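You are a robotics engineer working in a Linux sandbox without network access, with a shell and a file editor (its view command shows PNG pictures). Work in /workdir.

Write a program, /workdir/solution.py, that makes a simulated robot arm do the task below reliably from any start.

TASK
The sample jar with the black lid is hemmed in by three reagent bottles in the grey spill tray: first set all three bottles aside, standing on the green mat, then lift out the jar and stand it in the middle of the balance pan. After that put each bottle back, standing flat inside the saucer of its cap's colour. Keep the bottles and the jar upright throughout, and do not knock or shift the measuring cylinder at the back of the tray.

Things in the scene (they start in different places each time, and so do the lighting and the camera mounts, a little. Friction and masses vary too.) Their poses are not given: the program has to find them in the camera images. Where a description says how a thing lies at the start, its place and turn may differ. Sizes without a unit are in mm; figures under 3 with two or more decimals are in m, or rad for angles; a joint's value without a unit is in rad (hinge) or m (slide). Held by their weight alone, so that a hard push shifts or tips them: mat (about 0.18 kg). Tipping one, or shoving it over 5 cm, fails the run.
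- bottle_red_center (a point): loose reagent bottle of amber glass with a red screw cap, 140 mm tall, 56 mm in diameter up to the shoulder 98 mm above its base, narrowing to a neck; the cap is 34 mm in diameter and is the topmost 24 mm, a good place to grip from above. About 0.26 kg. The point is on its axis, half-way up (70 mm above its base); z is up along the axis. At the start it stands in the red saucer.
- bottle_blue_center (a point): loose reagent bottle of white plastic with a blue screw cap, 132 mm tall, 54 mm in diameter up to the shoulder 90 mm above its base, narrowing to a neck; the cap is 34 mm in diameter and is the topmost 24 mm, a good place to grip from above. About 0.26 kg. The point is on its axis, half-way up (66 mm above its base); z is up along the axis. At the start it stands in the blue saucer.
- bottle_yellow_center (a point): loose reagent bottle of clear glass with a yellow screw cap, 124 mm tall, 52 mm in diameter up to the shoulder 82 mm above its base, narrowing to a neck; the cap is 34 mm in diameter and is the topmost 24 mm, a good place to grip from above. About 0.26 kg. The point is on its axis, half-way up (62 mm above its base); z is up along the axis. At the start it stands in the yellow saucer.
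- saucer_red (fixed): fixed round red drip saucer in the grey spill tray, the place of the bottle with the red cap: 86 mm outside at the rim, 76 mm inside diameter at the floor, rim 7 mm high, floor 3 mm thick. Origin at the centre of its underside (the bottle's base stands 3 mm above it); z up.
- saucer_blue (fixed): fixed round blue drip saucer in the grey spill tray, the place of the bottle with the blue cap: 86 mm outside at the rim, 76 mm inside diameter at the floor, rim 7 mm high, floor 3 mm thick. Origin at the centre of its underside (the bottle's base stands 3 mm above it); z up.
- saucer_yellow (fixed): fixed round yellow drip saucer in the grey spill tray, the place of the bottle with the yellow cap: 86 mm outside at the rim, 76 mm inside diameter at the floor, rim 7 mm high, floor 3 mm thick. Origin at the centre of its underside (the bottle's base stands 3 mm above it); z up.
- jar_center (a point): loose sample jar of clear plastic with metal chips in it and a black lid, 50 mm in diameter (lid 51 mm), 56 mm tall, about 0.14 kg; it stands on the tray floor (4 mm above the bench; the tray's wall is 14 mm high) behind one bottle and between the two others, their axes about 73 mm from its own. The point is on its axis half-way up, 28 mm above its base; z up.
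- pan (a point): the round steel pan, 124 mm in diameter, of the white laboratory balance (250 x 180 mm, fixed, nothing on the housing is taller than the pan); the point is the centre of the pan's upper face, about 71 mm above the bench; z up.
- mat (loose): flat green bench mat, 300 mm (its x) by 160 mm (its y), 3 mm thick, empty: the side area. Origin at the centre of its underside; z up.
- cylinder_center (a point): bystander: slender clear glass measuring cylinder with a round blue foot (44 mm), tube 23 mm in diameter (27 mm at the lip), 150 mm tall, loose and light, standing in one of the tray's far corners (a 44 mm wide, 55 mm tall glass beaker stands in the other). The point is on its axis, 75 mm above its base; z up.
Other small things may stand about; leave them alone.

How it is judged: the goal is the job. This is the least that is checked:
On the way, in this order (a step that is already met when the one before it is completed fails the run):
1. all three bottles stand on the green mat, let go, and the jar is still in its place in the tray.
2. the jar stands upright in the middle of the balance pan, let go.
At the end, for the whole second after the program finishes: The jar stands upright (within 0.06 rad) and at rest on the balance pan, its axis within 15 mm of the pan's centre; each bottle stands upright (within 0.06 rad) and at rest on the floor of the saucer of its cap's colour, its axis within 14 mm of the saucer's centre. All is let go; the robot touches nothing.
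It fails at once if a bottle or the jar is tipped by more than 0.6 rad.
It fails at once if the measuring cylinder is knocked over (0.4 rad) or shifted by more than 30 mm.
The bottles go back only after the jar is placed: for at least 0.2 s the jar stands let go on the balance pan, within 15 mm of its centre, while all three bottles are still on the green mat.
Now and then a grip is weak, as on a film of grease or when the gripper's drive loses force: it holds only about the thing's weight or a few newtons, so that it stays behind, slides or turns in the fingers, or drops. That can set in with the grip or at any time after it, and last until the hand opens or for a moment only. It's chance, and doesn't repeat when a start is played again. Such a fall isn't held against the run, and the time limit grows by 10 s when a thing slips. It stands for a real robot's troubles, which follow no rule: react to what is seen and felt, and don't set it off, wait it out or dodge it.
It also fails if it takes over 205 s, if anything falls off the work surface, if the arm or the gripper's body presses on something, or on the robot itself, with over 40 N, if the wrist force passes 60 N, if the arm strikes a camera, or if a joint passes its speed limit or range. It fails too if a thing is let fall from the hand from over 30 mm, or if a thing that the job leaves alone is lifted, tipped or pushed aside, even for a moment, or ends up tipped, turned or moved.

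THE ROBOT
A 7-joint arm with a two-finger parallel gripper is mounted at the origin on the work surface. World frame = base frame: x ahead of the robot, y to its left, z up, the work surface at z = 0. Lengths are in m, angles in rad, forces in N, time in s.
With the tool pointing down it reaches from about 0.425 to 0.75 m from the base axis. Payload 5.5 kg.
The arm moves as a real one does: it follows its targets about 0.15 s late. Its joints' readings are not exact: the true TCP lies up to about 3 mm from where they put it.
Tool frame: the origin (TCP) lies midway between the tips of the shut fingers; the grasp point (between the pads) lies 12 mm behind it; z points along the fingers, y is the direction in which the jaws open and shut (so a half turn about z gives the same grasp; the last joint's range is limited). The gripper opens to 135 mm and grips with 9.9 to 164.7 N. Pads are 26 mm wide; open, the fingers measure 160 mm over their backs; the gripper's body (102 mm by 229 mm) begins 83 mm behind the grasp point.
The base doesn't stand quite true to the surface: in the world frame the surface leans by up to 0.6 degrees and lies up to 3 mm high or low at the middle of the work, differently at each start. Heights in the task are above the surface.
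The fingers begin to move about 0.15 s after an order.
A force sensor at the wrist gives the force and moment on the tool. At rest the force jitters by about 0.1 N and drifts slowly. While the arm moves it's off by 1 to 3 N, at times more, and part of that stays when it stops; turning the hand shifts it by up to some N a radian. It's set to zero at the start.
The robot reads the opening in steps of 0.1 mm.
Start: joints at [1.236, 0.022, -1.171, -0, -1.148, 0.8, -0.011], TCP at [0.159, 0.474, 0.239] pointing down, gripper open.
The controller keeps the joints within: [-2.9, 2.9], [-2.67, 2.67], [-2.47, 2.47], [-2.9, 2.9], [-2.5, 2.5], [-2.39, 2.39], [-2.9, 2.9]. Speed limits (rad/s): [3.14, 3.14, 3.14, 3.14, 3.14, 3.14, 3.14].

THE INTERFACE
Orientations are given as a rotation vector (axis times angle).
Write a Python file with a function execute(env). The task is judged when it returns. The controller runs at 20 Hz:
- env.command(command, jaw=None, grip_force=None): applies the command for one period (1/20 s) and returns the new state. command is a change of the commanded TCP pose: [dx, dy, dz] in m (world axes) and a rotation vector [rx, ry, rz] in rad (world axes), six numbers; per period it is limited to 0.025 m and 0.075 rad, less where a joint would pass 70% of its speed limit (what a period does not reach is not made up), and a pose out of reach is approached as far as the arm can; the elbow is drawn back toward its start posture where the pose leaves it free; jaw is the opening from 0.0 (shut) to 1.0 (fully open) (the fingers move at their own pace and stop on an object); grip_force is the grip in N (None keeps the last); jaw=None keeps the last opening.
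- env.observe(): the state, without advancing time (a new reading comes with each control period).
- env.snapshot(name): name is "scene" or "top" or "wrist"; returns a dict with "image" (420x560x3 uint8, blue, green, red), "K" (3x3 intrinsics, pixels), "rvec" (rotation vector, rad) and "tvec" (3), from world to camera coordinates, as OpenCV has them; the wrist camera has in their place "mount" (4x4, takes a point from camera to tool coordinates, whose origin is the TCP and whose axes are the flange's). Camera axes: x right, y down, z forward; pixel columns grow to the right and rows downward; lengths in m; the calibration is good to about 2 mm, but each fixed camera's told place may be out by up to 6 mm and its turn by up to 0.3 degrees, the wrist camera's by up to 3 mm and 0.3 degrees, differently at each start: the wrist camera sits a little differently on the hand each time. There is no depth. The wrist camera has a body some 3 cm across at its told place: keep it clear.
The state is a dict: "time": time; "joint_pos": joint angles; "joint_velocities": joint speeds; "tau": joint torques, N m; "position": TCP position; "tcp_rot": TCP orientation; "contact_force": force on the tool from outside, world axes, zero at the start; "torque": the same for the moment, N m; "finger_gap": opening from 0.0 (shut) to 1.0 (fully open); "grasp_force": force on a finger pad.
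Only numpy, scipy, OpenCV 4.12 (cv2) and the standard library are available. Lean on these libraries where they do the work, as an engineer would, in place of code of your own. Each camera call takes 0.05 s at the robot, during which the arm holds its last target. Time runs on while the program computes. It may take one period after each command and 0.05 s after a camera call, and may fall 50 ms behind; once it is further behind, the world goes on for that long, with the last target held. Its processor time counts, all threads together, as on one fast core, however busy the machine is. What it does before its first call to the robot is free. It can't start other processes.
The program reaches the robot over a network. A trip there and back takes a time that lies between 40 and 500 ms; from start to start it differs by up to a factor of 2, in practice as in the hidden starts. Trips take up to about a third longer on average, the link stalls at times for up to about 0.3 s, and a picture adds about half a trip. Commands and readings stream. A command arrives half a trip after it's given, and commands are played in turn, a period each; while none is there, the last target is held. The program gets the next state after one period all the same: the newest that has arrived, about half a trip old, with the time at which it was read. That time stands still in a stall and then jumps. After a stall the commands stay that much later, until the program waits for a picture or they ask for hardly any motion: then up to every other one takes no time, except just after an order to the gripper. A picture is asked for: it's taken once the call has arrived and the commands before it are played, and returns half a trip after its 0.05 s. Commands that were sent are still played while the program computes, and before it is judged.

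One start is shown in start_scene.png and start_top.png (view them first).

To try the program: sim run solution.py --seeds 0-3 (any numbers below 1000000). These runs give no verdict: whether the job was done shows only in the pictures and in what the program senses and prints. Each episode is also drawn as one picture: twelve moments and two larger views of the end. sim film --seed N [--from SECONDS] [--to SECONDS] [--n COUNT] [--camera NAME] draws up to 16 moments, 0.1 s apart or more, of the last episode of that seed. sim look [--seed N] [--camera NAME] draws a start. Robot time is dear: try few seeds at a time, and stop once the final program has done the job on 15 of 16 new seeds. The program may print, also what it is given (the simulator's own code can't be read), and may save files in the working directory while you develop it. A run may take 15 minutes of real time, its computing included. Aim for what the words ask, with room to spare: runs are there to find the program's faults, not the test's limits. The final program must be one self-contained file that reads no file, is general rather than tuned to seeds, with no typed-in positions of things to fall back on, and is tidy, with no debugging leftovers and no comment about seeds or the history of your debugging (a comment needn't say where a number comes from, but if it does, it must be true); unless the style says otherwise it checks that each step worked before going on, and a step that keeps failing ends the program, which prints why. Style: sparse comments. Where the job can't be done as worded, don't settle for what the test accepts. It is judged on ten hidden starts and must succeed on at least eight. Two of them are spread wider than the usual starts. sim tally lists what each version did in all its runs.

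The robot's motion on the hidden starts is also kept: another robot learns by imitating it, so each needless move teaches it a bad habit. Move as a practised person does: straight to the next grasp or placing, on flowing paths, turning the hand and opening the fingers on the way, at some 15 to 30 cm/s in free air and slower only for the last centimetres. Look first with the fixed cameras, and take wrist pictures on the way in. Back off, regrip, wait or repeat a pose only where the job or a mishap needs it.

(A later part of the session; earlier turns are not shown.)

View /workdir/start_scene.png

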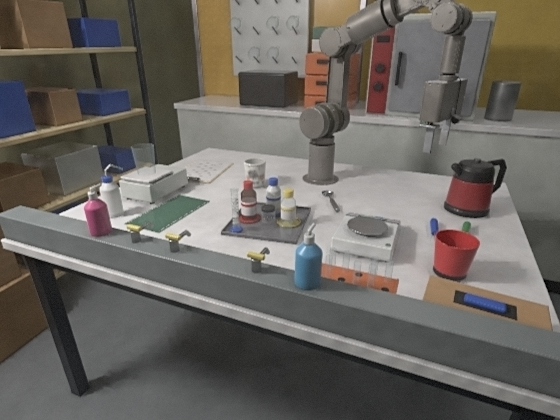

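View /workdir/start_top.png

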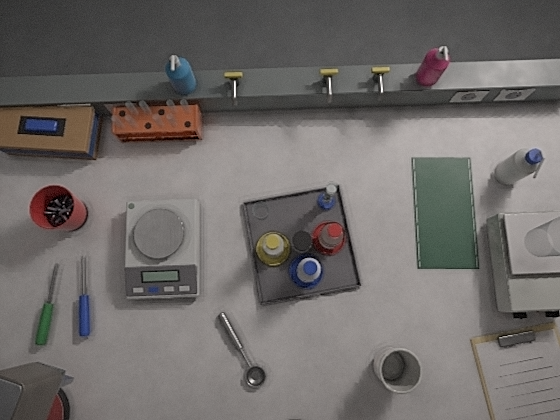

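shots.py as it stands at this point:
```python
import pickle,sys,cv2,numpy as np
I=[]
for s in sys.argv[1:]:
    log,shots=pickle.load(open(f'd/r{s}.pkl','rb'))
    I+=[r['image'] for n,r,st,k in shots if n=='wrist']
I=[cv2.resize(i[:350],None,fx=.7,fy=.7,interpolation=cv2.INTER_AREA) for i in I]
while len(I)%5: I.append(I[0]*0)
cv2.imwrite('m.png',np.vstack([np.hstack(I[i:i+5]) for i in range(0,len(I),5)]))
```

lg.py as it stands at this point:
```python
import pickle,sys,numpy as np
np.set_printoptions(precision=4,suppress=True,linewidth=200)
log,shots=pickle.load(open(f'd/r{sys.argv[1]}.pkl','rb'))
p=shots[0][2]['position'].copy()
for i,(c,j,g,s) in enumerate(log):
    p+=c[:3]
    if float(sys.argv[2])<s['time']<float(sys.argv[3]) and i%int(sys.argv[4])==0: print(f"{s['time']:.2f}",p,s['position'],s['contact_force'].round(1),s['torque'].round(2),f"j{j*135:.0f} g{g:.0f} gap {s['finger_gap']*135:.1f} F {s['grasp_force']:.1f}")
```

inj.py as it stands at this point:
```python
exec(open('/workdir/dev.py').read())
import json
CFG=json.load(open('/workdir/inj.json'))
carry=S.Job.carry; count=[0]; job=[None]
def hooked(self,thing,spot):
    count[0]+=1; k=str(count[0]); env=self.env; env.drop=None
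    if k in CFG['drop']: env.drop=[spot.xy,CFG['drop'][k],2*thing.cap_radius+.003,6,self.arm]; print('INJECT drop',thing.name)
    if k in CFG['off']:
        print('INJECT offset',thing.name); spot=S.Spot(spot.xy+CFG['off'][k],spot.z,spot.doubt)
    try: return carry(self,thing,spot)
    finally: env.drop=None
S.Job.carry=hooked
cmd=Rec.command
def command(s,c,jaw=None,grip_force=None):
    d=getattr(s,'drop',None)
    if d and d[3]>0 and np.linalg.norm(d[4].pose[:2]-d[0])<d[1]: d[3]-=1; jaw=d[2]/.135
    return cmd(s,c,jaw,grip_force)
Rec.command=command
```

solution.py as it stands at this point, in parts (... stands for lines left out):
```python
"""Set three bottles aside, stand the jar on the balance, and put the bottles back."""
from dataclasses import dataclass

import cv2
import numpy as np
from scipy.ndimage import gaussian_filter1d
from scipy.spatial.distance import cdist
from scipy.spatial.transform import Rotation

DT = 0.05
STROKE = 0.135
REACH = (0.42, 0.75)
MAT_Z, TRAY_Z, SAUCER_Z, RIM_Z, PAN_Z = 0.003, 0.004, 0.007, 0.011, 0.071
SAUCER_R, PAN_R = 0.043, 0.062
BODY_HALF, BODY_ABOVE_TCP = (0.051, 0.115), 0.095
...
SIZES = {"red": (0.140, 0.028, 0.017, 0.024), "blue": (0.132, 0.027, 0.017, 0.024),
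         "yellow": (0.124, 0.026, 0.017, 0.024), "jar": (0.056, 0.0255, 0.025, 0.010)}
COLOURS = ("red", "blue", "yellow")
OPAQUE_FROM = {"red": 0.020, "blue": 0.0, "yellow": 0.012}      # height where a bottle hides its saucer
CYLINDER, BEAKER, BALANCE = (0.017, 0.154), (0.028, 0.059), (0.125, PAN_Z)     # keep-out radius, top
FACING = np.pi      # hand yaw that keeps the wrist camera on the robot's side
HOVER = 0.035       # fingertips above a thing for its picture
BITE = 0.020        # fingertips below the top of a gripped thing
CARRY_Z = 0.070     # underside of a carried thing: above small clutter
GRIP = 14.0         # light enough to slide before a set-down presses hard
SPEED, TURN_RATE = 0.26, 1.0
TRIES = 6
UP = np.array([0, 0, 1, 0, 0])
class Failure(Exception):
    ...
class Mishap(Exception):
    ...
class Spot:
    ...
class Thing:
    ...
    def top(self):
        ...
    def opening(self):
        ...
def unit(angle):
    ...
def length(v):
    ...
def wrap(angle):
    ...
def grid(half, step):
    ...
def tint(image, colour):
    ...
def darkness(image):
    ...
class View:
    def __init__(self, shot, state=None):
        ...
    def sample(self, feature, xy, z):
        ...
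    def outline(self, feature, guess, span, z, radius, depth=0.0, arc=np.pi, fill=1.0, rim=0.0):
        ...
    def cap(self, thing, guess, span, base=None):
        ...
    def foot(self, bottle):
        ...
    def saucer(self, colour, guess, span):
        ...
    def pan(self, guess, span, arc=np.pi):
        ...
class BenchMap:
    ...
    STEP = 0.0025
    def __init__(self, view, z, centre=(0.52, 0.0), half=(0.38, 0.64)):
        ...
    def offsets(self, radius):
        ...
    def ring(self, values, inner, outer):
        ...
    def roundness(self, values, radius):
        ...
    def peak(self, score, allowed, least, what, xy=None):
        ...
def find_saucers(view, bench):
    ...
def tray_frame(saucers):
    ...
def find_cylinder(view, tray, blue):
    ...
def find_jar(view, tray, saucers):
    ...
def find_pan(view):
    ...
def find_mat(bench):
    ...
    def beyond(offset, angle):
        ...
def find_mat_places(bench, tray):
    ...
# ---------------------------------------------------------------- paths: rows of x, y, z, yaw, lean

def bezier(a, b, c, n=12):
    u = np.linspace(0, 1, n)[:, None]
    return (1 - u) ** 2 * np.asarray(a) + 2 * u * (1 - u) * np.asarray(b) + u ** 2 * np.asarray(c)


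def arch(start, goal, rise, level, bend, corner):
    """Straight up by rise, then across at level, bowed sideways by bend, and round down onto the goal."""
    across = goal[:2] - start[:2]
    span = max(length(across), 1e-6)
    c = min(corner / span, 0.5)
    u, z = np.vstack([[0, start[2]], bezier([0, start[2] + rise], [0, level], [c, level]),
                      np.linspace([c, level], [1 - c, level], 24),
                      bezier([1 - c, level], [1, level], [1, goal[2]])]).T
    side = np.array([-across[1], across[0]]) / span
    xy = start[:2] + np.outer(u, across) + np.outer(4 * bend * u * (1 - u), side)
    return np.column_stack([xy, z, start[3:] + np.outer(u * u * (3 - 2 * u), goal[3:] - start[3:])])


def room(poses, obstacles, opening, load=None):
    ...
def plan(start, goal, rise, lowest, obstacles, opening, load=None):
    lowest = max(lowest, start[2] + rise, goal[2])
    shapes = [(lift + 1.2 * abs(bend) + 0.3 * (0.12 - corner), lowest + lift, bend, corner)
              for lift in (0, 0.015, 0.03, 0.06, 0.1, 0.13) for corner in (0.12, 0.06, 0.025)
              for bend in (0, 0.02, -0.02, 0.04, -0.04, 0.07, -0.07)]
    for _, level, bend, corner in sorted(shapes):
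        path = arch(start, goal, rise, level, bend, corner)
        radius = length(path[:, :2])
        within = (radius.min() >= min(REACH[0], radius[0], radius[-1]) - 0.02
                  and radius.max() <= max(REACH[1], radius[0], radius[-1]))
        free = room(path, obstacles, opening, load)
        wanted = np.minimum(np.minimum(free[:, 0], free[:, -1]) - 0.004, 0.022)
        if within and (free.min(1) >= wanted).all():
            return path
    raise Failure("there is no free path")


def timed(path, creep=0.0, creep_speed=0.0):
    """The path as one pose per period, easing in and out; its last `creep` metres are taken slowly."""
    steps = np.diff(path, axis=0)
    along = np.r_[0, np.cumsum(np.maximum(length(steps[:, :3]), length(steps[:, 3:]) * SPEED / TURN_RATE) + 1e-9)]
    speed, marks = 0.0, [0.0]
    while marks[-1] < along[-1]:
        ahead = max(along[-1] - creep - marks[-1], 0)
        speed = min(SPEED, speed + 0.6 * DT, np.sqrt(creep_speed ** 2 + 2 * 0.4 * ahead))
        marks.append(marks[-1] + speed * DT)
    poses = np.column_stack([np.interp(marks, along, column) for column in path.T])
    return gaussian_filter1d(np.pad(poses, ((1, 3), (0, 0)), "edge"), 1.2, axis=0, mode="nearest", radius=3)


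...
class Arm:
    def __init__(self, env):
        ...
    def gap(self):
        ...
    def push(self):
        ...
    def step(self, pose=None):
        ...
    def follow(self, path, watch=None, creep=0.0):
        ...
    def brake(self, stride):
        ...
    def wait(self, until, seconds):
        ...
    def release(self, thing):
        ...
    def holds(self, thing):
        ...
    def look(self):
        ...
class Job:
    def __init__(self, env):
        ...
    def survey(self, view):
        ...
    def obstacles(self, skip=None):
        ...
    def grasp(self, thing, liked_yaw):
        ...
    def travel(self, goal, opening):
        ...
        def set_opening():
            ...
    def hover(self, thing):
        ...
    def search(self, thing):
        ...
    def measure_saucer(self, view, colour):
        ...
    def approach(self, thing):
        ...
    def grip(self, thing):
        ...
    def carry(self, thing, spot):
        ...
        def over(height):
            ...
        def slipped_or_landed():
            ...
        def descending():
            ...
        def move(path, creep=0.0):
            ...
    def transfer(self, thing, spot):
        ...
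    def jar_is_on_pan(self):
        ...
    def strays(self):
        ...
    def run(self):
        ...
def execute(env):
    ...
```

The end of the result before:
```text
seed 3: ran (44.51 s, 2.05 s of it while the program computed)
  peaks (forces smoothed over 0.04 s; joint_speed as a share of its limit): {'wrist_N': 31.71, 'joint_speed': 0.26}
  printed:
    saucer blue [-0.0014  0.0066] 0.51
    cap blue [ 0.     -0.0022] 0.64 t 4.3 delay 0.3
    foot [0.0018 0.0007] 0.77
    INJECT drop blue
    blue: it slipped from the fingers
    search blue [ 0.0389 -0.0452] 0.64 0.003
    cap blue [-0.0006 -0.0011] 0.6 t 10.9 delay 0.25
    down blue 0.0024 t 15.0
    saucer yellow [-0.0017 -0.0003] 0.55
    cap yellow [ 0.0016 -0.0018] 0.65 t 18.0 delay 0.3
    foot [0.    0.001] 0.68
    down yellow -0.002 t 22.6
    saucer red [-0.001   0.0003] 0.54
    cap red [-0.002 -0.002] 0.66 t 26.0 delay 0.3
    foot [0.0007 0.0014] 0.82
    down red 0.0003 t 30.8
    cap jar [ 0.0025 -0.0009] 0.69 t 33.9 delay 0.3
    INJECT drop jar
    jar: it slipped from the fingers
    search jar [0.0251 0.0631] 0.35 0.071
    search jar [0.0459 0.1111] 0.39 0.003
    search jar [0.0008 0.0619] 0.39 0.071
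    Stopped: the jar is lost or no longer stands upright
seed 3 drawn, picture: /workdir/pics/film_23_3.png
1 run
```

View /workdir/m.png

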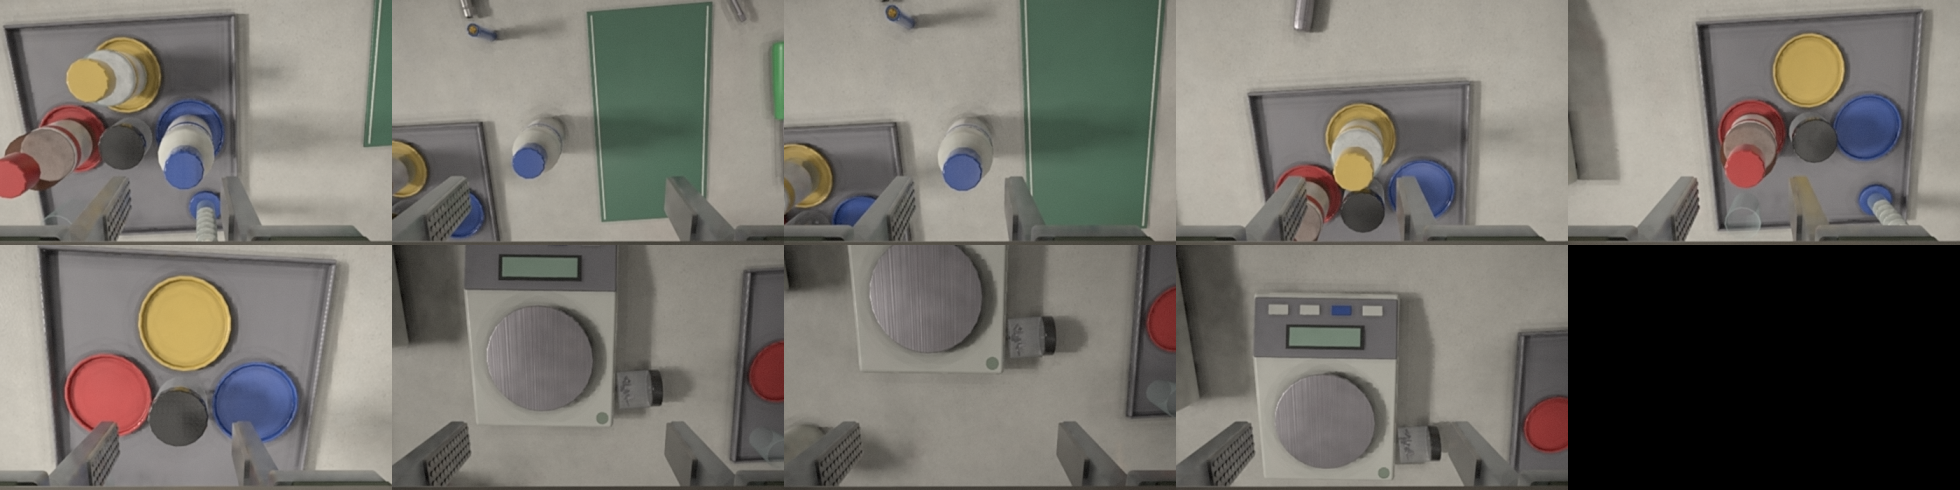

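```bash
cd /workdir; echo '{"drop":{"4":0.045},"off":{"6":[0.017,0.0],"8":[-0.004,0.016],"10":[-0.016,0.0]}}' > inj.json; sim run inj.py --seeds 2; mv d/last.pkl d/r2.pkl; python3 shots.py 2
```

View /workdir/m.png

```text
seed 2: ran (31.05 s, 1.15 s of it while the program computed)
  peaks (forces smoothed over 0.04 s; joint_speed as a share of its limit): {'wrist_N': 26.39, 'joint_speed': 0.21}
  printed:
    saucer red [-0.0089  0.0046] 0.53
    cap red [ 0.0036 -0.0029] 0.65 t 4.3 delay 0.25
    foot [-0.001   0.0024] 0.83
    down red 0.0009 t 8.5
    saucer yellow [0.0003 0.0003] 0.53
    cap yellow [ 0.0014 -0.0029] 0.71 t 11.0 delay 0.3
    foot [-0.0006  0.002 ] 0.69
    yellow: it slipped from the fingers
    saucer yellow [0.0007 0.0003] 0.52
    cap yellow [0.0022 0.0004] 0.72 t 14.2 delay 0.3
    foot [-0.001   0.0026] 0.68
    down yellow 0.0008 t 18.1
    saucer blue [0.0032 0.0003] 0.54
    cap blue [ 0.0045 -0.0011] 0.67 t 21.1 delay 0.4
    foot [0.0011 0.0014] 0.81
    INJECT drop blue
    blue: it slipped from the fingers
    search blue [ 0.0413 -0.1097] 0.28 0.003
    search blue [ 0.0745 -0.0355] 0.22 0.003
    search blue [ 0.0328 -0.1065] 0.31 0.003
    Stopped: the blue is lost or no longer stands upright
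seed 2 drawn, picture: /workdir/pics/film_24_2.png
1 run
```

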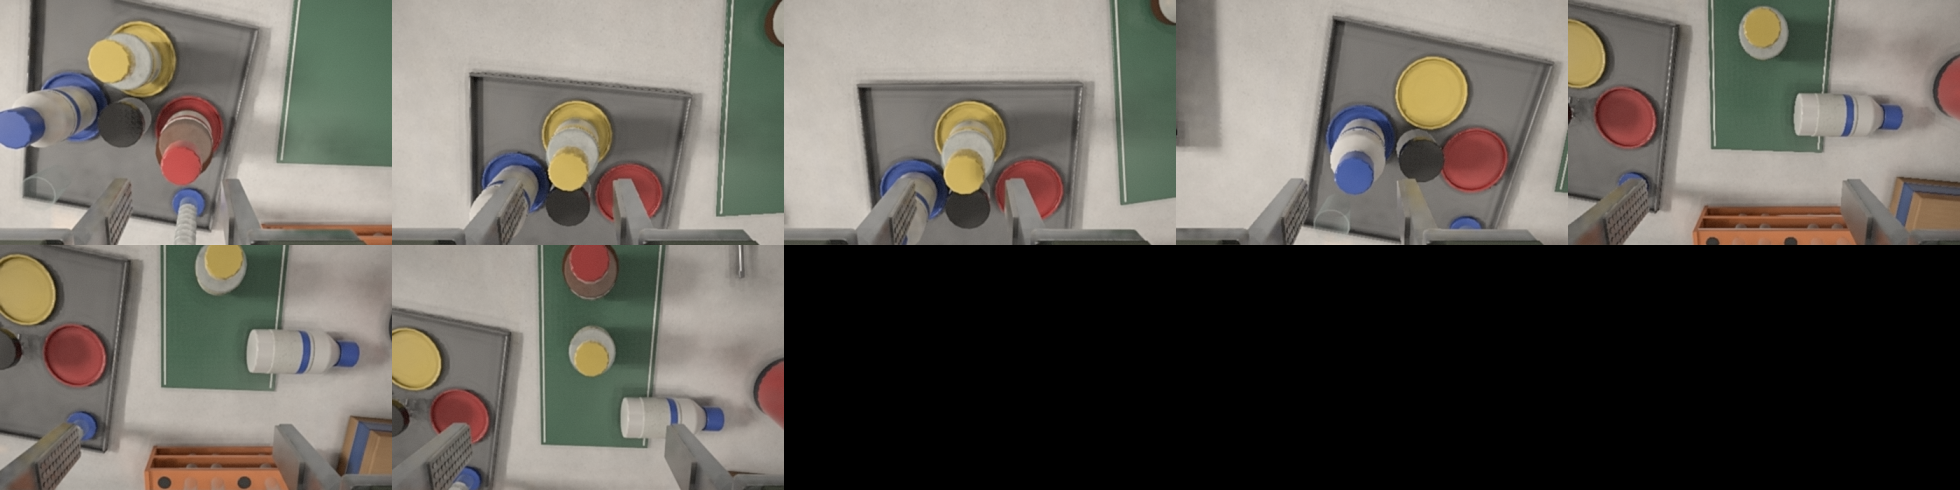

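```bash
cd /workdir; python3 - <<'E'
s=open('inj.py').read()
s=s.replace("k=str(count[0]);","k=thing.name+('_back' if spot in self.saucers.values() else '');")
s=s.replace("CFG['drop'][k],2*thing.cap_radius+.003,6","CFG['drop'].pop(k),2*thing.cap_radius+.010,3").replace("CFG['off'][k]","CFG['off'].pop(k)")
open('inj.py','w').write(s)
E
echo '{"drop":{"jar":0.03,"blue":0.03},"off":{"red_back":[0.017,0.0],"blue_back":[-0.004,0.017],"yellow_back":[-0.018,0.0]}}' > inj.json; sim run inj.py --seeds 2; mv d/last.pkl d/r2.pkl; python3 shots.py 2
```

View /workdir/m.png

```text
seed 2: ran (26.72 s, 0.87 s of it while the program computed)
  peaks (forces smoothed over 0.04 s; joint_speed as a share of its limit): {'wrist_N': 26.39, 'joint_speed': 0.22}
  printed:
    saucer red [-0.0089  0.0046] 0.53
    cap red [ 0.0036 -0.0029] 0.65 t 4.3 delay 0.25
    foot [-0.001   0.0024] 0.83
    down red 0.0009 t 8.5
    saucer yellow [0.0003 0.0003] 0.53
    cap yellow [ 0.0014 -0.0029] 0.71 t 11.0 delay 0.3
    foot [-0.0006  0.002 ] 0.69
    down yellow 0.0007 t 14.8
    saucer blue [0.0031 0.0007] 0.54
    cap blue [ 0.0043 -0.0009] 0.68 t 17.7 delay 0.25
    foot [0.0007 0.0014] 0.81
    INJECT drop blue
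    blue: it slipped from the fingers
    search blue [0.0779 0.063 ] 0.43 0.003
    search blue [ 0.069 -0.105] 0.4 0.003
    search blue [ 0.0244 -0.0995] 0.36 0.003
    Stopped: the blue is lost or no longer stands upright
seed 2 drawn, picture: /workdir/pics/film_25_2.png
1 run
```

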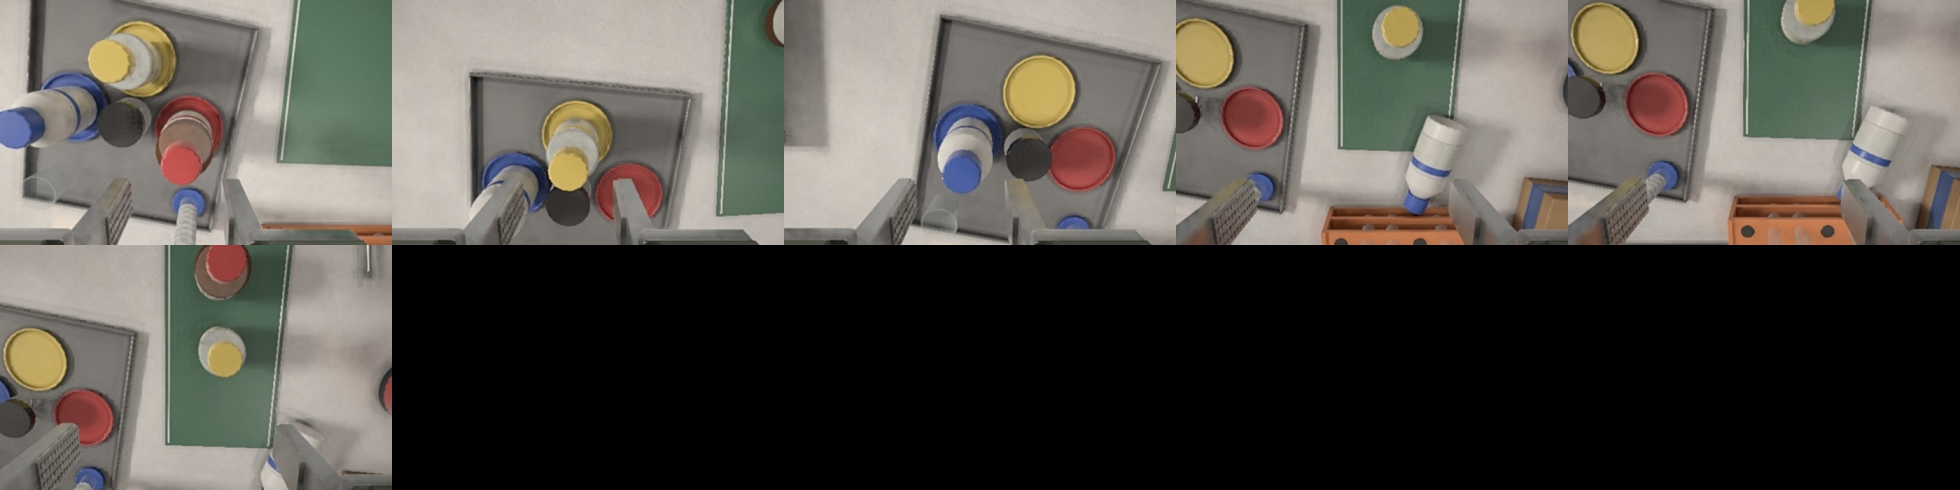

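```bash
cd /workdir; python3 lg.py 2 20.2 22.6 1
```

```text
20.24 [0.648  0.1271 0.1977] [0.6434 0.0339 0.1958] [-0.7 -0.6 -2.1] [0.   0.07 0.01] j0 g14 gap 33.6 F 14.0
20.29 [0.6486 0.1401 0.1977] [0.6437 0.0465 0.1962] [-0.9 -1.2 -2.2] [0.03 0.06 0.01] j0 g14 gap 33.6 F 14.0
20.34 [0.6492 0.1531 0.1977] [0.6444 0.0594 0.1965] [-0.  -1.2 -2.2] [ 0.03  0.   -0.  ] j0 g14 gap 33.6 F 14.0
20.38 [0.6498 0.166  0.1977] [0.645  0.0702 0.1966] [-0.3 -0.6 -2.2] [ 0.06 -0.   -0.01] j0 g14 gap 33.6 F 14.0
20.44 [0.6504 0.179  0.1977] [0.6458 0.0853 0.1967] [-0.4 -0.2 -1.4] [ 0.04 -0.01  0.02] j0 g14 gap 33.6 F 14.0
20.49 [0.651  0.192  0.1977] [0.6465 0.0983 0.1967] [-0.7  0.3 -2.1] [ 0.05 -0.01  0.01] j0 g14 gap 33.6 F 14.0
20.54 [0.6516 0.205  0.1977] [0.6472 0.1112 0.1967] [-0.7 -0.2 -2.8] [0.02 0.01 0.  ] j0 g14 gap 33.6 F 14.0
20.59 [0.6522 0.218  0.1977] [0.6479 0.1242 0.1967] [-0.5 -0.1 -2.4] [ 0.04 -0.01  0.01] j0 g14 gap 33.6 F 14.0
20.63 [0.6528 0.231  0.1977] [0.6485 0.135  0.1967] [-0.6  0.7 -2. ] [0.05 0.01 0.01] j0 g14 gap 33.6 F 14.0
20.69 [0.6534 0.244  0.1977] [0.6493 0.1501 0.1968] [ 0.3  0.3 -3. ] [ 0.04 -0.    0.01] j0 g14 gap 33.6 F 14.0
20.73 [0.654  0.2569 0.1975] [0.6499 0.1609 0.1968] [-0.6 -0.  -2.1] [ 0.05 -0.    0.02] j0 g14 gap 33.6 F 14.0
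20.79 [0.6546 0.2695 0.1966] [0.6507 0.1761 0.1968] [-0.5  0.5 -2.1] [ 0.03 -0.    0.  ] j0 g14 gap 33.6 F 14.0
20.84 [0.6551 0.281  0.1935] [0.6514 0.189  0.1968] [-1.  -0.7 -2.1] [ 0.04 -0.02 -0.  ] j0 g14 gap 33.6 F 14.0
20.89 [0.6556 0.2902 0.1874] [0.6521 0.202  0.1968] [-0.7 -1.2 -2.2] [0.05 0.01 0.  ] j44 g14 gap 33.6 F 14.0
20.94 [0.6558 0.2962 0.1787] [0.6528 0.215  0.1968] [-0.8 -1.3 -1.9] [0.06 0.   0.01] j44 g14 gap 33.6 F 14.0
20.99 [0.656  0.2996 0.1689] [0.6535 0.228  0.1968] [-0.5 -0.6 -2. ] [ 0.04 -0.02  0.01] j44 g14 gap 33.6 F 14.0
21.04 [0.6561 0.3012 0.1595] [0.6542 0.2409 0.1966] [-0.7  0.7 -0.6] [ 0.07 -0.03  0.01] j0 g14 gap 33.6 F 14.0
21.09 [0.6561 0.3018 0.1509] [0.6549 0.2535 0.1958] [-0.3  0.4 -0.8] [ 0.13  0.   -0.  ] j0 g14 gap 33.6 F 14.0
21.14 [0.6561 0.302  0.1433] [0.6556 0.2653 0.1936] [-1.   0.1 -0.5] [ 0.19 -0.02  0.  ] j0 g14 gap 33.6 F 14.0
21.19 [0.6561 0.3021 0.1367] [0.6561 0.2758 0.1894] [-1.2  1.2 -0.3] [ 0.24 -0.03  0.  ] j0 g14 gap 33.6 F 14.0
21.24 [0.6561 0.3021 0.1313] [0.6556 0.2841 0.1837] [-0.4  2.4 -2.1] [ 0.24 -0.09  0.01] j0 g14 gap 38.0 F 0.0
21.27 [0.6561 0.3021 0.1463] [0.6548 0.2881 0.1803] [-1.9  1.6  1.5] [0.13 0.12 0.02] j0 g14 gap 41.0 F 0.0
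21.33 [0.6561 0.3021 0.1465] [0.6553 0.2939 0.1722] [-1.1  1.1  1.9] [0.16 0.02 0.02] j62 g14 gap 43.1 F 0.0
21.38 [0.6561 0.3021 0.1472] [0.6563 0.2972 0.1636] [-0.3  0.8 -0. ] [ 0.12 -0.04  0.01] j135 g14 gap 40.4 F 0.0
21.44 [0.6561 0.3021 0.1488] [0.6565 0.2991 0.1537] [-0.7 -0.4 -0. ] [ 0.09 -0.01  0.  ] j135 g14 gap 31.4 F 0.0
21.49 [0.6562 0.3021 0.1518] [0.6565 0.2999 0.1457] [-0.3 -0.5 -2.5] [ 0.06  0.01 -0.  ] j135 g14 gap 22.1 F 0.0
21.54 [0.6562 0.302  0.1563] [0.6563 0.3003 0.1418] [ 0.2  0.2 -3.9] [ 0.11 -0.08  0.01] j135 g14 gap 12.3 F 0.0
21.59 [0.6564 0.3019 0.1623] [0.6564 0.3007 0.142 ] [-0.6 -0.5  0.7] [ 0.04 -0.    0.01] j135 g14 gap 4.4 F 0.0
21.64 [0.6567 0.3016 0.1698] [0.6568 0.3011 0.1422] [-1.4 -0.7 -0.3] [-0.01  0.09 -0.  ] j135 g14 gap 1.6 F 0.0
21.69 [0.6572 0.3011 0.1786] [0.6574 0.3015 0.1434] [-0.6 -0.4 -0.2] [ 0.06 -0.02  0.01] j135 g14 gap 5.9 F 0.0
21.74 [0.6582 0.3003 0.1883] [0.6572 0.3016 0.1456] [-0.6 -0.3 -0.5] [ 0.05  0.02 -0.  ] j135 g14 gap 14.0 F 0.0
21.79 [0.6598 0.2989 0.1981] [0.6569 0.3016 0.149 ] [-0.7 -0.7 -0.4] [0.03 0.02 0.01] j135 g14 gap 23.4 F 0.0
21.84 [0.6622 0.2968 0.2068] [0.6569 0.3016 0.1531] [-0.2 -1.  -1.1] [0.03 0.02 0.  ] j135 g14 gap 33.2 F 0.0
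21.89 [0.6656 0.2938 0.2135] [0.6569 0.3016 0.1583] [-0.1 -1.2 -0.3] [0.06 0.03 0.  ] j135 g14 gap 43.3 F 0.0
21.94 [0.6698 0.2902 0.2176] [0.6571 0.3017 0.1649] [-0.7 -1.2 -0.5] [0.01 0.02 0.01] j135 g14 gap 53.4 F 0.0
21.99 [0.6742 0.2863 0.2194] [0.6574 0.3019 0.1726] [-0.1 -1.  -0.9] [0.03 0.02 0.  ] j135 g14 gap 63.4 F 0.0
22.04 [0.6782 0.2828 0.2199] [0.658  0.3021 0.1813] [-0.8 -0.7 -0.1] [0.03 0.03 0.01] j135 g14 gap 73.5 F 0.0
22.08 [0.6815 0.2799 0.22  ] [0.6586 0.3024 0.1889] [-0.8  0.2  0.4] [0.13 0.09 0.  ] j135 g14 gap 81.8 F 0.0
22.14 [0.6839 0.2778 0.22  ] [0.6604 0.3017 0.1993] [-1.6  0.1  1.6] [0.1  0.08 0.02] j135 g14 gap 93.7 F 0.0
22.19 [0.6853 0.2766 0.22  ] [0.663  0.3    0.2069] [-1.2  0.2  1.6] [0.1  0.08 0.02] j135 g14 gap 103.8 F 0.0
22.24 [0.686 0.276 0.22 ] [0.6663 0.2973 0.2127] [-0.8 -0.7  1. ] [0.07 0.05 0.02] j135 g14 gap 113.8 F 0.0
22.28 [0.6861 0.2759 0.22  ] [0.6694 0.2947 0.216 ] [-0.9 -0.5  1.6] [0.05 0.02 0.01] j135 g14 gap 122.3 F 0.0
22.34 [0.6862 0.2758 0.22  ] [0.6738 0.2907 0.2187] [-0.1 -0.5  1.1] [ 0.01 -0.02  0.  ] j135 g14 gap 131.1 F 0.0
22.39 [0.6862 0.2758 0.22  ] [0.6773 0.2874 0.2197] [ 0.1 -0.9  0.8] [ 0.01 -0.02  0.01] j135 g14 gap 133.6 F 0.0
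22.44 [0.6862 0.2758 0.22  ] [0.6802 0.2842 0.22  ] [-0.7 -1.1  0.1] [ 0.01 -0.04  0.01] j135 g14 gap 134.6 F 0.0
22.49 [0.6862 0.2758 0.22  ] [0.6824 0.2815 0.22  ] [-0.3 -0.7  0.1] [-0.03 -0.04  0.01] j135 g14 gap 134.9 F 0.0
```

```bash
cd /workdir; python3 - <<'E'
s=open('solution.py').read()
s=s.replace("def arch(start, goal, rise, level, bend, corner):","def arch(start, goal, rise, level, bend, corners):")
s=s.replace("c = min(corner / span, 0.5)","a, b = np.minimum(np.array(corners) / span, 0.5)")
s=s.replace("[0, level], [c, level]),","[0, level], [a, level]),").replace("np.linspace([c, level], [1 - c, level], 24)","np.linspace([a, level], [1 - b, level], 24)").replace("bezier([1 - c, level]","bezier([1 - b, level]")
i=s.index("    shapes = [");j=s.index("        radius = length(path")
s=s[:i]+'''    shapes = [(lift + 1.2 * abs(bend) - 0.15 * sum(corners), lowest + lift, bend, corners)
              for lift in (0, 0.015, 0.03, 0.06, 0.1, 0.13) for corners in product((0.12, 0.06, 0.025), repeat=2)
              for bend in (0, 0.02, -0.02, 0.04, -0.04, 0.07, -0.07)]
    for _, *shape in sorted(shapes):
        path = arch(start, goal, rise, *shape)
'''+s[j:]
s=s.replace("from dataclasses import dataclass\n","from dataclasses import dataclass\nfrom itertools import product\n")
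i=s.index("    speed, marks = 0.0");j=s.index("    return gaussian_filter1d")
s=s[:i]+'''    s = np.linspace(0, along[-1], int(along[-1] / 0.002) + 3)
    points = np.column_stack([np.interp(s, along, column) for column in path.T])
    curvature = length(gaussian_filter1d(np.gradient(np.gradient(points[:, :3], s, axis=0), s, axis=0), 4, axis=0))
    limit = np.minimum(SPEED ** 2, 0.9 / (curvature + 1e-6))        # squared speeds from here on
    limit[s >= s[-1] - creep] = creep_speed ** 2
    limit = np.minimum.accumulate((limit + 2 * 0.4 * s)[::-1])[::-1] - 2 * 0.4 * s
    speed, marks = 0.0, [0.0]
    while marks[-1] < s[-1]:
        speed = min(speed + 0.6 * DT, np.sqrt(max(np.interp(marks[-1], s, limit), 2e-5)))
        marks.append(marks[-1] + speed * DT)
    poses = np.column_stack([np.interp(marks, s, column) for column in points.T])
'''+s[j:]
open('solution.py','w').write(s)
E
cat > t12.py <<'E'
from solution import *
np.set_printoptions(precision=0,suppress=True,linewidth=200)
a=np.array([.6,0,.12,3.14,0]);b=np.array([.5,.35,.15,3.14,0])
for c in ((.12,.12),(.025,.025)):
    p=timed(np.vstack([arch(a,b,.028,.19,0,c),b-.042*UP]),.016,.01); print(len(p),length(np.diff(p[:,:3],axis=0))*20000)
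p=timed(np.vstack([a,a-.055*UP])); print(length(np.diff(p[:,:3],axis=0))*20000, (p[-1]-a)*1e4)
p=timed(np.vstack([a,a+1e-4*UP])); print(len(p))
E
python3 t12.py; echo '{"drop":{"jar":0.02},"off":{"red_back":[0.017,0.0],"blue_back":[-0.004,0.017],"yellow_back":[-0.018,0.0]}}' > inj.json; sim run inj.py --seeds 2; mv d/last.pkl d/r2.pkl; python3 shots.py 2
```

View /workdir/m.png

```text
81 [ 13.  33.  60.  90. 119. 146. 162. 167. 170. 182. 206. 230. 248. 257. 259. 260. 260. 260. 260. 260. 260. 260. 260. 260. 260. 260. 260. 260. 260. 260. 260. 260. 258. 253. 242. 224. 201. 179. 162.
 151. 138. 120.  98.  76.  53.  32.  18.  12.  10.  10.  10.  10.  10.  10.  10.  10.  10.  10.  10.  10.  10.  10.  10.  10.  10.  10.  10.  10.  10.  10.  10.  10.  10.  10.  10.   8.   6.   3.
   1.   0.]
86 [ 13.  33.  60.  90. 120. 149. 175. 190. 188. 172. 155. 151. 166. 192. 219. 241. 254. 259. 260. 260. 260. 260. 260. 260. 260. 260. 260. 260. 260. 260. 260. 260. 260. 257. 250. 236. 216. 193. 168.
 151. 150. 162. 170. 165. 149. 129. 107.  84.  61.  39.  22.  13.  10.  10.  10.  10.  10.  10.  10.  10.  10.  10.  10.  10.  10.  10.  10.  10.  10.  10.  10.  10.  10.  10.  10.  10.  10.  10.
  10.   9.   7.   4.   1.   0.   0.]
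[ 13.  33.  60.  90. 117. 138. 145. 136. 117.  95.  72.  46.  23.   8.   2.   0.] [   0.    0. -550.    0.    0.]
6
seed 2: ran (37.55 s, 1.77 s of it while the program computed)
  peaks (forces smoothed over 0.04 s; joint_speed as a share of its limit): {'wrist_N': 27.26, 'joint_speed': 0.25}
  printed:
    saucer red [-0.0089  0.0043] 0.54
    cap red [ 0.0036 -0.0027] 0.65 t 4.3 delay 0.25
    foot [-0.001   0.0024] 0.83
    down red 0.0009 t 8.6
    saucer yellow [0.0003 0.001 ] 0.53
    cap yellow [ 0.0014 -0.0027] 0.7 t 11.2 delay 0.35
    foot [-0.0006  0.0023] 0.69
    down yellow 0.0007 t 15.2
    saucer blue [0.0032 0.001 ] 0.54
    cap blue [ 0.0047 -0.0006] 0.67 t 18.1 delay 0.3
    foot [0.0007 0.0018] 0.8
    down blue 0.0043 t 22.3
    blue: it did not touch down at the expected height
    cap blue [ 0.     -0.0015] 0.69 t 24.0 delay 0.35
    cap jar [ 0.0076 -0.002 ] 0.68 t 26.3 delay 0.3
    INJECT drop jar
    pan [0.0061 0.0008] 0.38
    jar: it slipped from the fingers
    search jar [-0.0734 -0.0956] 0.42 0.056999999999999995
    search jar [-0.0076 -0.1094] 0.28 0.071
    search jar [-0.0931 -0.1031] 0.35 0.043
    Stopped: the jar is lost or no longer stands upright
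seed 2 drawn, picture: /workdir/pics/film_26_2.png
1 run
```

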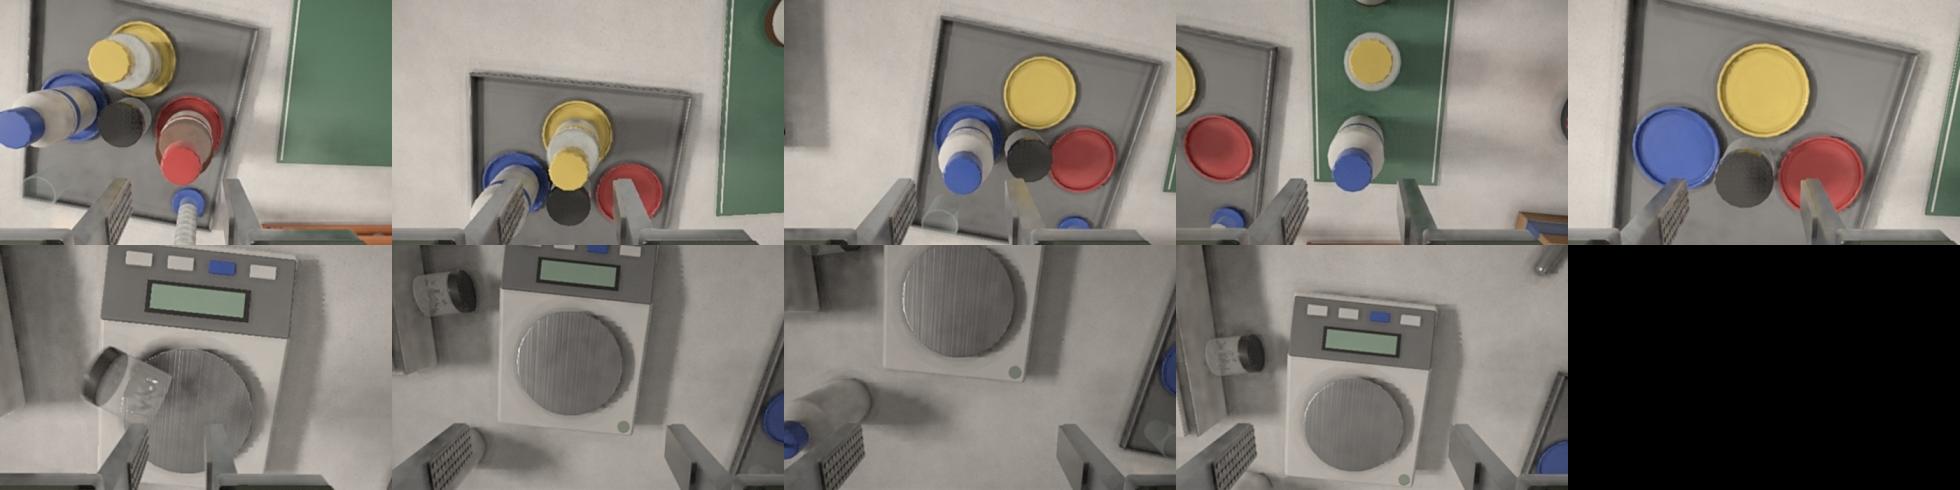

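```bash
cd /workdir; python3 lg.py 2 19.3 22.7 3; python3 lg.py 2 29.6 31.2 1; sim film --seed 2 --from 31.0 --to 32.5 --n 16 --camera wrist
```

```text
19.43 [ 0.6418 -0.017   0.119 ] [ 0.6422 -0.0171  0.1197] [-0.6 -0.3  0.1] [0.03 0.   0.  ] j0 g14 gap 51.0 F 0.0
19.57 [ 0.6418 -0.017   0.1192] [ 0.6422 -0.0171  0.1197] [-0.7  0.  -0.4] [ 0.18 -0.01  0.02] j0 g14 gap 33.6 F 14.0
19.73 [ 0.6418 -0.017   0.1245] [ 0.6423 -0.0171  0.1197] [-0.7 -0.1 -0.1] [ 0.18  0.02 -0.  ] j0 g14 gap 33.6 F 14.0
19.88 [ 0.6418 -0.0169  0.1425] [ 0.6423 -0.0171  0.1197] [-0.7  0.1 -0.1] [0.18 0.05 0.01] j0 g14 gap 33.6 F 14.0
20.03 [ 0.642  -0.0141  0.1712] [ 0.6426 -0.0171  0.1201] [-1.9 -0.4 -3.9] [0.05 0.18 0.02] j0 g14 gap 33.6 F 14.0
20.18 [ 0.6425 -0.0014  0.193 ] [ 0.6438 -0.0172  0.1343] [-0.4  0.1 -3.1] [ 0.05 -0.01  0.02] j0 g14 gap 33.6 F 14.0
20.33 [0.6437 0.0239 0.1976] [ 0.6437 -0.0172  0.1609] [-0.3 -1.4 -1.8] [-0.01  0.    0.02] j0 g14 gap 33.6 F 14.0
20.48 [0.6453 0.0602 0.1977] [ 0.6444 -0.0099  0.1853] [-0.4 -1.2 -0.6] [-0.15 -0.01  0.01] j0 g14 gap 33.6 F 14.0
20.62 [0.647  0.0991 0.1977] [0.6438 0.0109 0.1953] [-1.  -1.1 -1.7] [-0.11 -0.01 -0.01] j0 g14 gap 33.6 F 14.0
20.78 [0.6488 0.1381 0.1977] [0.6429 0.0463 0.1968] [-0.8 -0.4 -2.2] [-0.01  0.05  0.02] j0 g14 gap 33.6 F 14.0
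20.93 [0.6505 0.177  0.1976] [0.6449 0.0845 0.197 ] [-0.2 -0.8 -1.7] [ 0.05 -0.01  0.01] j0 g14 gap 33.6 F 14.0
21.08 [0.6523 0.2159 0.1961] [0.6466 0.1233 0.197 ] [-0.1 -0.2 -1.8] [ 0.05 -0.01  0.01] j0 g14 gap 33.6 F 14.0
21.23 [0.654  0.2542 0.1899] [0.6485 0.1622 0.197 ] [-1.4  0.8 -2.3] [ 0.05 -0.    0.01] j0 g14 gap 33.6 F 14.0
21.38 [0.6554 0.2861 0.1749] [0.6503 0.1988 0.1961] [-0.8  0.1 -1.7] [0.04 0.01 0.01] j0 g14 gap 33.6 F 14.0
21.53 [0.6561 0.3002 0.1519] [0.6522 0.2394 0.1915] [-0.4 -0.3 -1.6] [ 0.07 -0.02  0.  ] j0 g14 gap 33.6 F 14.0
21.68 [0.6561 0.3018 0.1321] [0.654  0.2737 0.1795] [-1.6  0.6 -0.4] [ 0.19 -0.    0.01] j0 g14 gap 33.6 F 14.0
21.83 [0.6561 0.3018 0.1221] [0.6536 0.2939 0.1628] [-0.7 -0.4 -0.9] [0.17 0.15 0.02] j0 g14 gap 33.6 F 14.0
21.98 [0.6561 0.3018 0.1196] [0.6561 0.3007 0.1416] [-0.2 -0.6 -2.7] [0.1  0.01 0.02] j0 g14 gap 33.6 F 14.0
22.12 [0.6561 0.3018 0.1181] [0.6559 0.3013 0.1271] [-0.5 -0.4 -2.3] [0.03 0.01 0.01] j0 g14 gap 33.6 F 14.0
22.28 [0.6561 0.3018 0.1166] [0.6565 0.3016 0.1216] [-1.6 -4.6 22.7] [-1.18  0.32  0.  ] j0 g14 gap 33.6 F 14.0
22.43 [0.6561 0.3018 0.1216] [0.6573 0.3019 0.1208] [-2.2 -5.5 25.8] [-1.25  0.45 -0.  ] j62 g14 gap 33.6 F 14.1
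22.58 [0.6561 0.3018 0.1216] [0.6574 0.302  0.1197] [-1.7 -4.8 22.4] [-1.16  0.36  0.01] j62 g14 gap 33.6 F 14.1
29.63 [ 0.5646 -0.2707  0.1376] [ 0.5874 -0.1865  0.1431] [-0.2 -1.4 -1.5] [ 0.02 -0.03  0.01] j0 g14 gap 50.6 F 14.0
29.68 [ 0.5615 -0.2818  0.1376] [ 0.5834 -0.1988  0.1431] [-0.9 -0.  -1.6] [ 0.03 -0.03  0.01] j0 g14 gap 50.6 F 14.0
29.73 [ 0.5586 -0.292   0.1376] [ 0.5791 -0.211   0.1431] [-0.5  0.1 -1.3] [ 0.02 -0.04  0.  ] j0 g14 gap 50.6 F 14.0
29.77 [ 0.556  -0.3012  0.1376] [ 0.5755 -0.2212  0.1433] [-1.7 -0.  -1.8] [0.04 0.1  0.01] j0 g14 gap 50.6 F 14.0
29.83 [ 0.5538 -0.3094  0.1376] [ 0.5713 -0.2356  0.1436] [-1.  -0.7 -2.2] [0.04 0.   0.01] j0 g14 gap 50.6 F 14.0
29.88 [ 0.5518 -0.3165  0.1376] [ 0.5682 -0.248   0.1437] [-1.6 -0.9 -2.3] [0.04 0.08 0.01] j0 g14 gap 50.6 F 14.0
29.93 [ 0.55   -0.3227  0.1376] [ 0.5656 -0.2604  0.1438] [-1.1 -2.2 -2.7] [-0.03 -0.03  0.01] j0 g14 gap 50.6 F 14.0
29.98 [ 0.5486 -0.3277  0.1376] [ 0.5629 -0.27    0.1439] [-1.5 -2.  -1.5] [-0.02 -0.01  0.02] j60 g14 gap 50.6 F 14.0
30.03 [ 0.5475 -0.3316  0.1376] [ 0.5592 -0.2826  0.1439] [-0.9 -1.6 -1.9] [-0.03  0.03  0.01] j60 g14 gap 50.6 F 14.0
30.08 [ 0.5468 -0.3344  0.1376] [ 0.5563 -0.2925  0.1439] [-0.8 -1.8 -2.4] [-0.06  0.02  0.01] j60 g14 gap 50.6 F 14.0
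30.12 [ 0.5463 -0.3359  0.1376] [ 0.5542 -0.3     0.1439] [-1.1 -1.4 -1.4] [-0.03  0.06  0.01] j0 g14 gap 50.6 F 14.0
30.18 [ 0.5462 -0.3365  0.1376] [ 0.5519 -0.3096  0.1433] [-1.4 -0.5 -1.7] [-0.06  0.03  0.01] j0 g14 gap 50.6 F 14.0
30.23 [ 0.5461 -0.3367  0.1376] [ 0.5504 -0.3167  0.1425] [-1.  -0.7 -1.5] [-0.06  0.    0.02] j0 g14 gap 50.6 F 14.0
30.28 [ 0.5461 -0.3367  0.1376] [ 0.549  -0.3227  0.1415] [-0.5 -1.1 -1.8] [-0.08  0.   -0.  ] j0 g14 gap 50.6 F 14.0
30.32 [ 0.5461 -0.3367  0.1376] [ 0.548  -0.3268  0.1409] [-0.5 -1.1  0.1] [-0.04  0.03  0.03] j0 g14 gap 53.9 F 0.0
30.38 [ 0.5461 -0.3367  0.1376] [ 0.5469 -0.3312  0.1402] [-0.8 -1.4 -0.5] [-0.06  0.02  0.02] j0 g14 gap 58.2 F 0.0
30.63 [ 0.5462 -0.3367  0.1375] [ 0.5457 -0.3367  0.1386] [-1.  -0.4 -0.1] [0.02 0.   0.01] j0 g14 gap 28.3 F 0.0
30.63 [ 0.5462 -0.3367  0.1386] [ 0.5457 -0.3367  0.1386] [-1.  -0.4 -0.1] [0.02 0.   0.01] j0 g14 gap 28.3 F 0.0
30.63 [ 0.5462 -0.3367  0.1388] [ 0.5457 -0.3367  0.1386] [-1.  -0.4 -0.1] [0.02 0.   0.01] j78 g14 gap 28.3 F 0.0
30.89 [ 0.5463 -0.3367  0.1394] [ 0.5458 -0.337   0.1383] [-0.7 -0.4 -0. ] [0.03 0.   0.01] j135 g14 gap 0.4 F 0.0
30.94 [ 0.5463 -0.3367  0.1411] [ 0.5458 -0.337   0.1383] [-0.6 -0.4  0. ] [0.03 0.   0.01] j135 g14 gap 0.4 F 0.0
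30.99 [ 0.5463 -0.3367  0.1441] [ 0.5458 -0.3371  0.1382] [-0.7 -0.5 -0.2] [ 0.02 -0.    0.01] j135 g14 gap 0.4 F 0.0
31.04 [ 0.5464 -0.3367  0.1486] [ 0.5458 -0.3371  0.1382] [-0.8 -0.4 -0. ] [ 0.03 -0.01  0.02] j135 g14 gap 0.4 F 0.0
31.09 [ 0.5465 -0.3366  0.1546] [ 0.5459 -0.3371  0.1382] [-0.8 -0.4 -0.5] [0.06 0.02 0.01] j135 g14 gap 0.4 F 0.0
31.14 [ 0.5468 -0.3365  0.1621] [ 0.5462 -0.3373  0.1387] [ 0.1 -0.8 -0.2] [-0.03 -0.08  0.01] j135 g14 gap 0.4 F 0.0
31.18 [ 0.5473 -0.3363  0.1709] [ 0.546  -0.3372  0.1391] [-0.9 -0.6 -0.2] [0.03 0.   0.01] j135 g14 gap 0.4 F 0.0
picture: /workdir/pics/part_0_2.png
```

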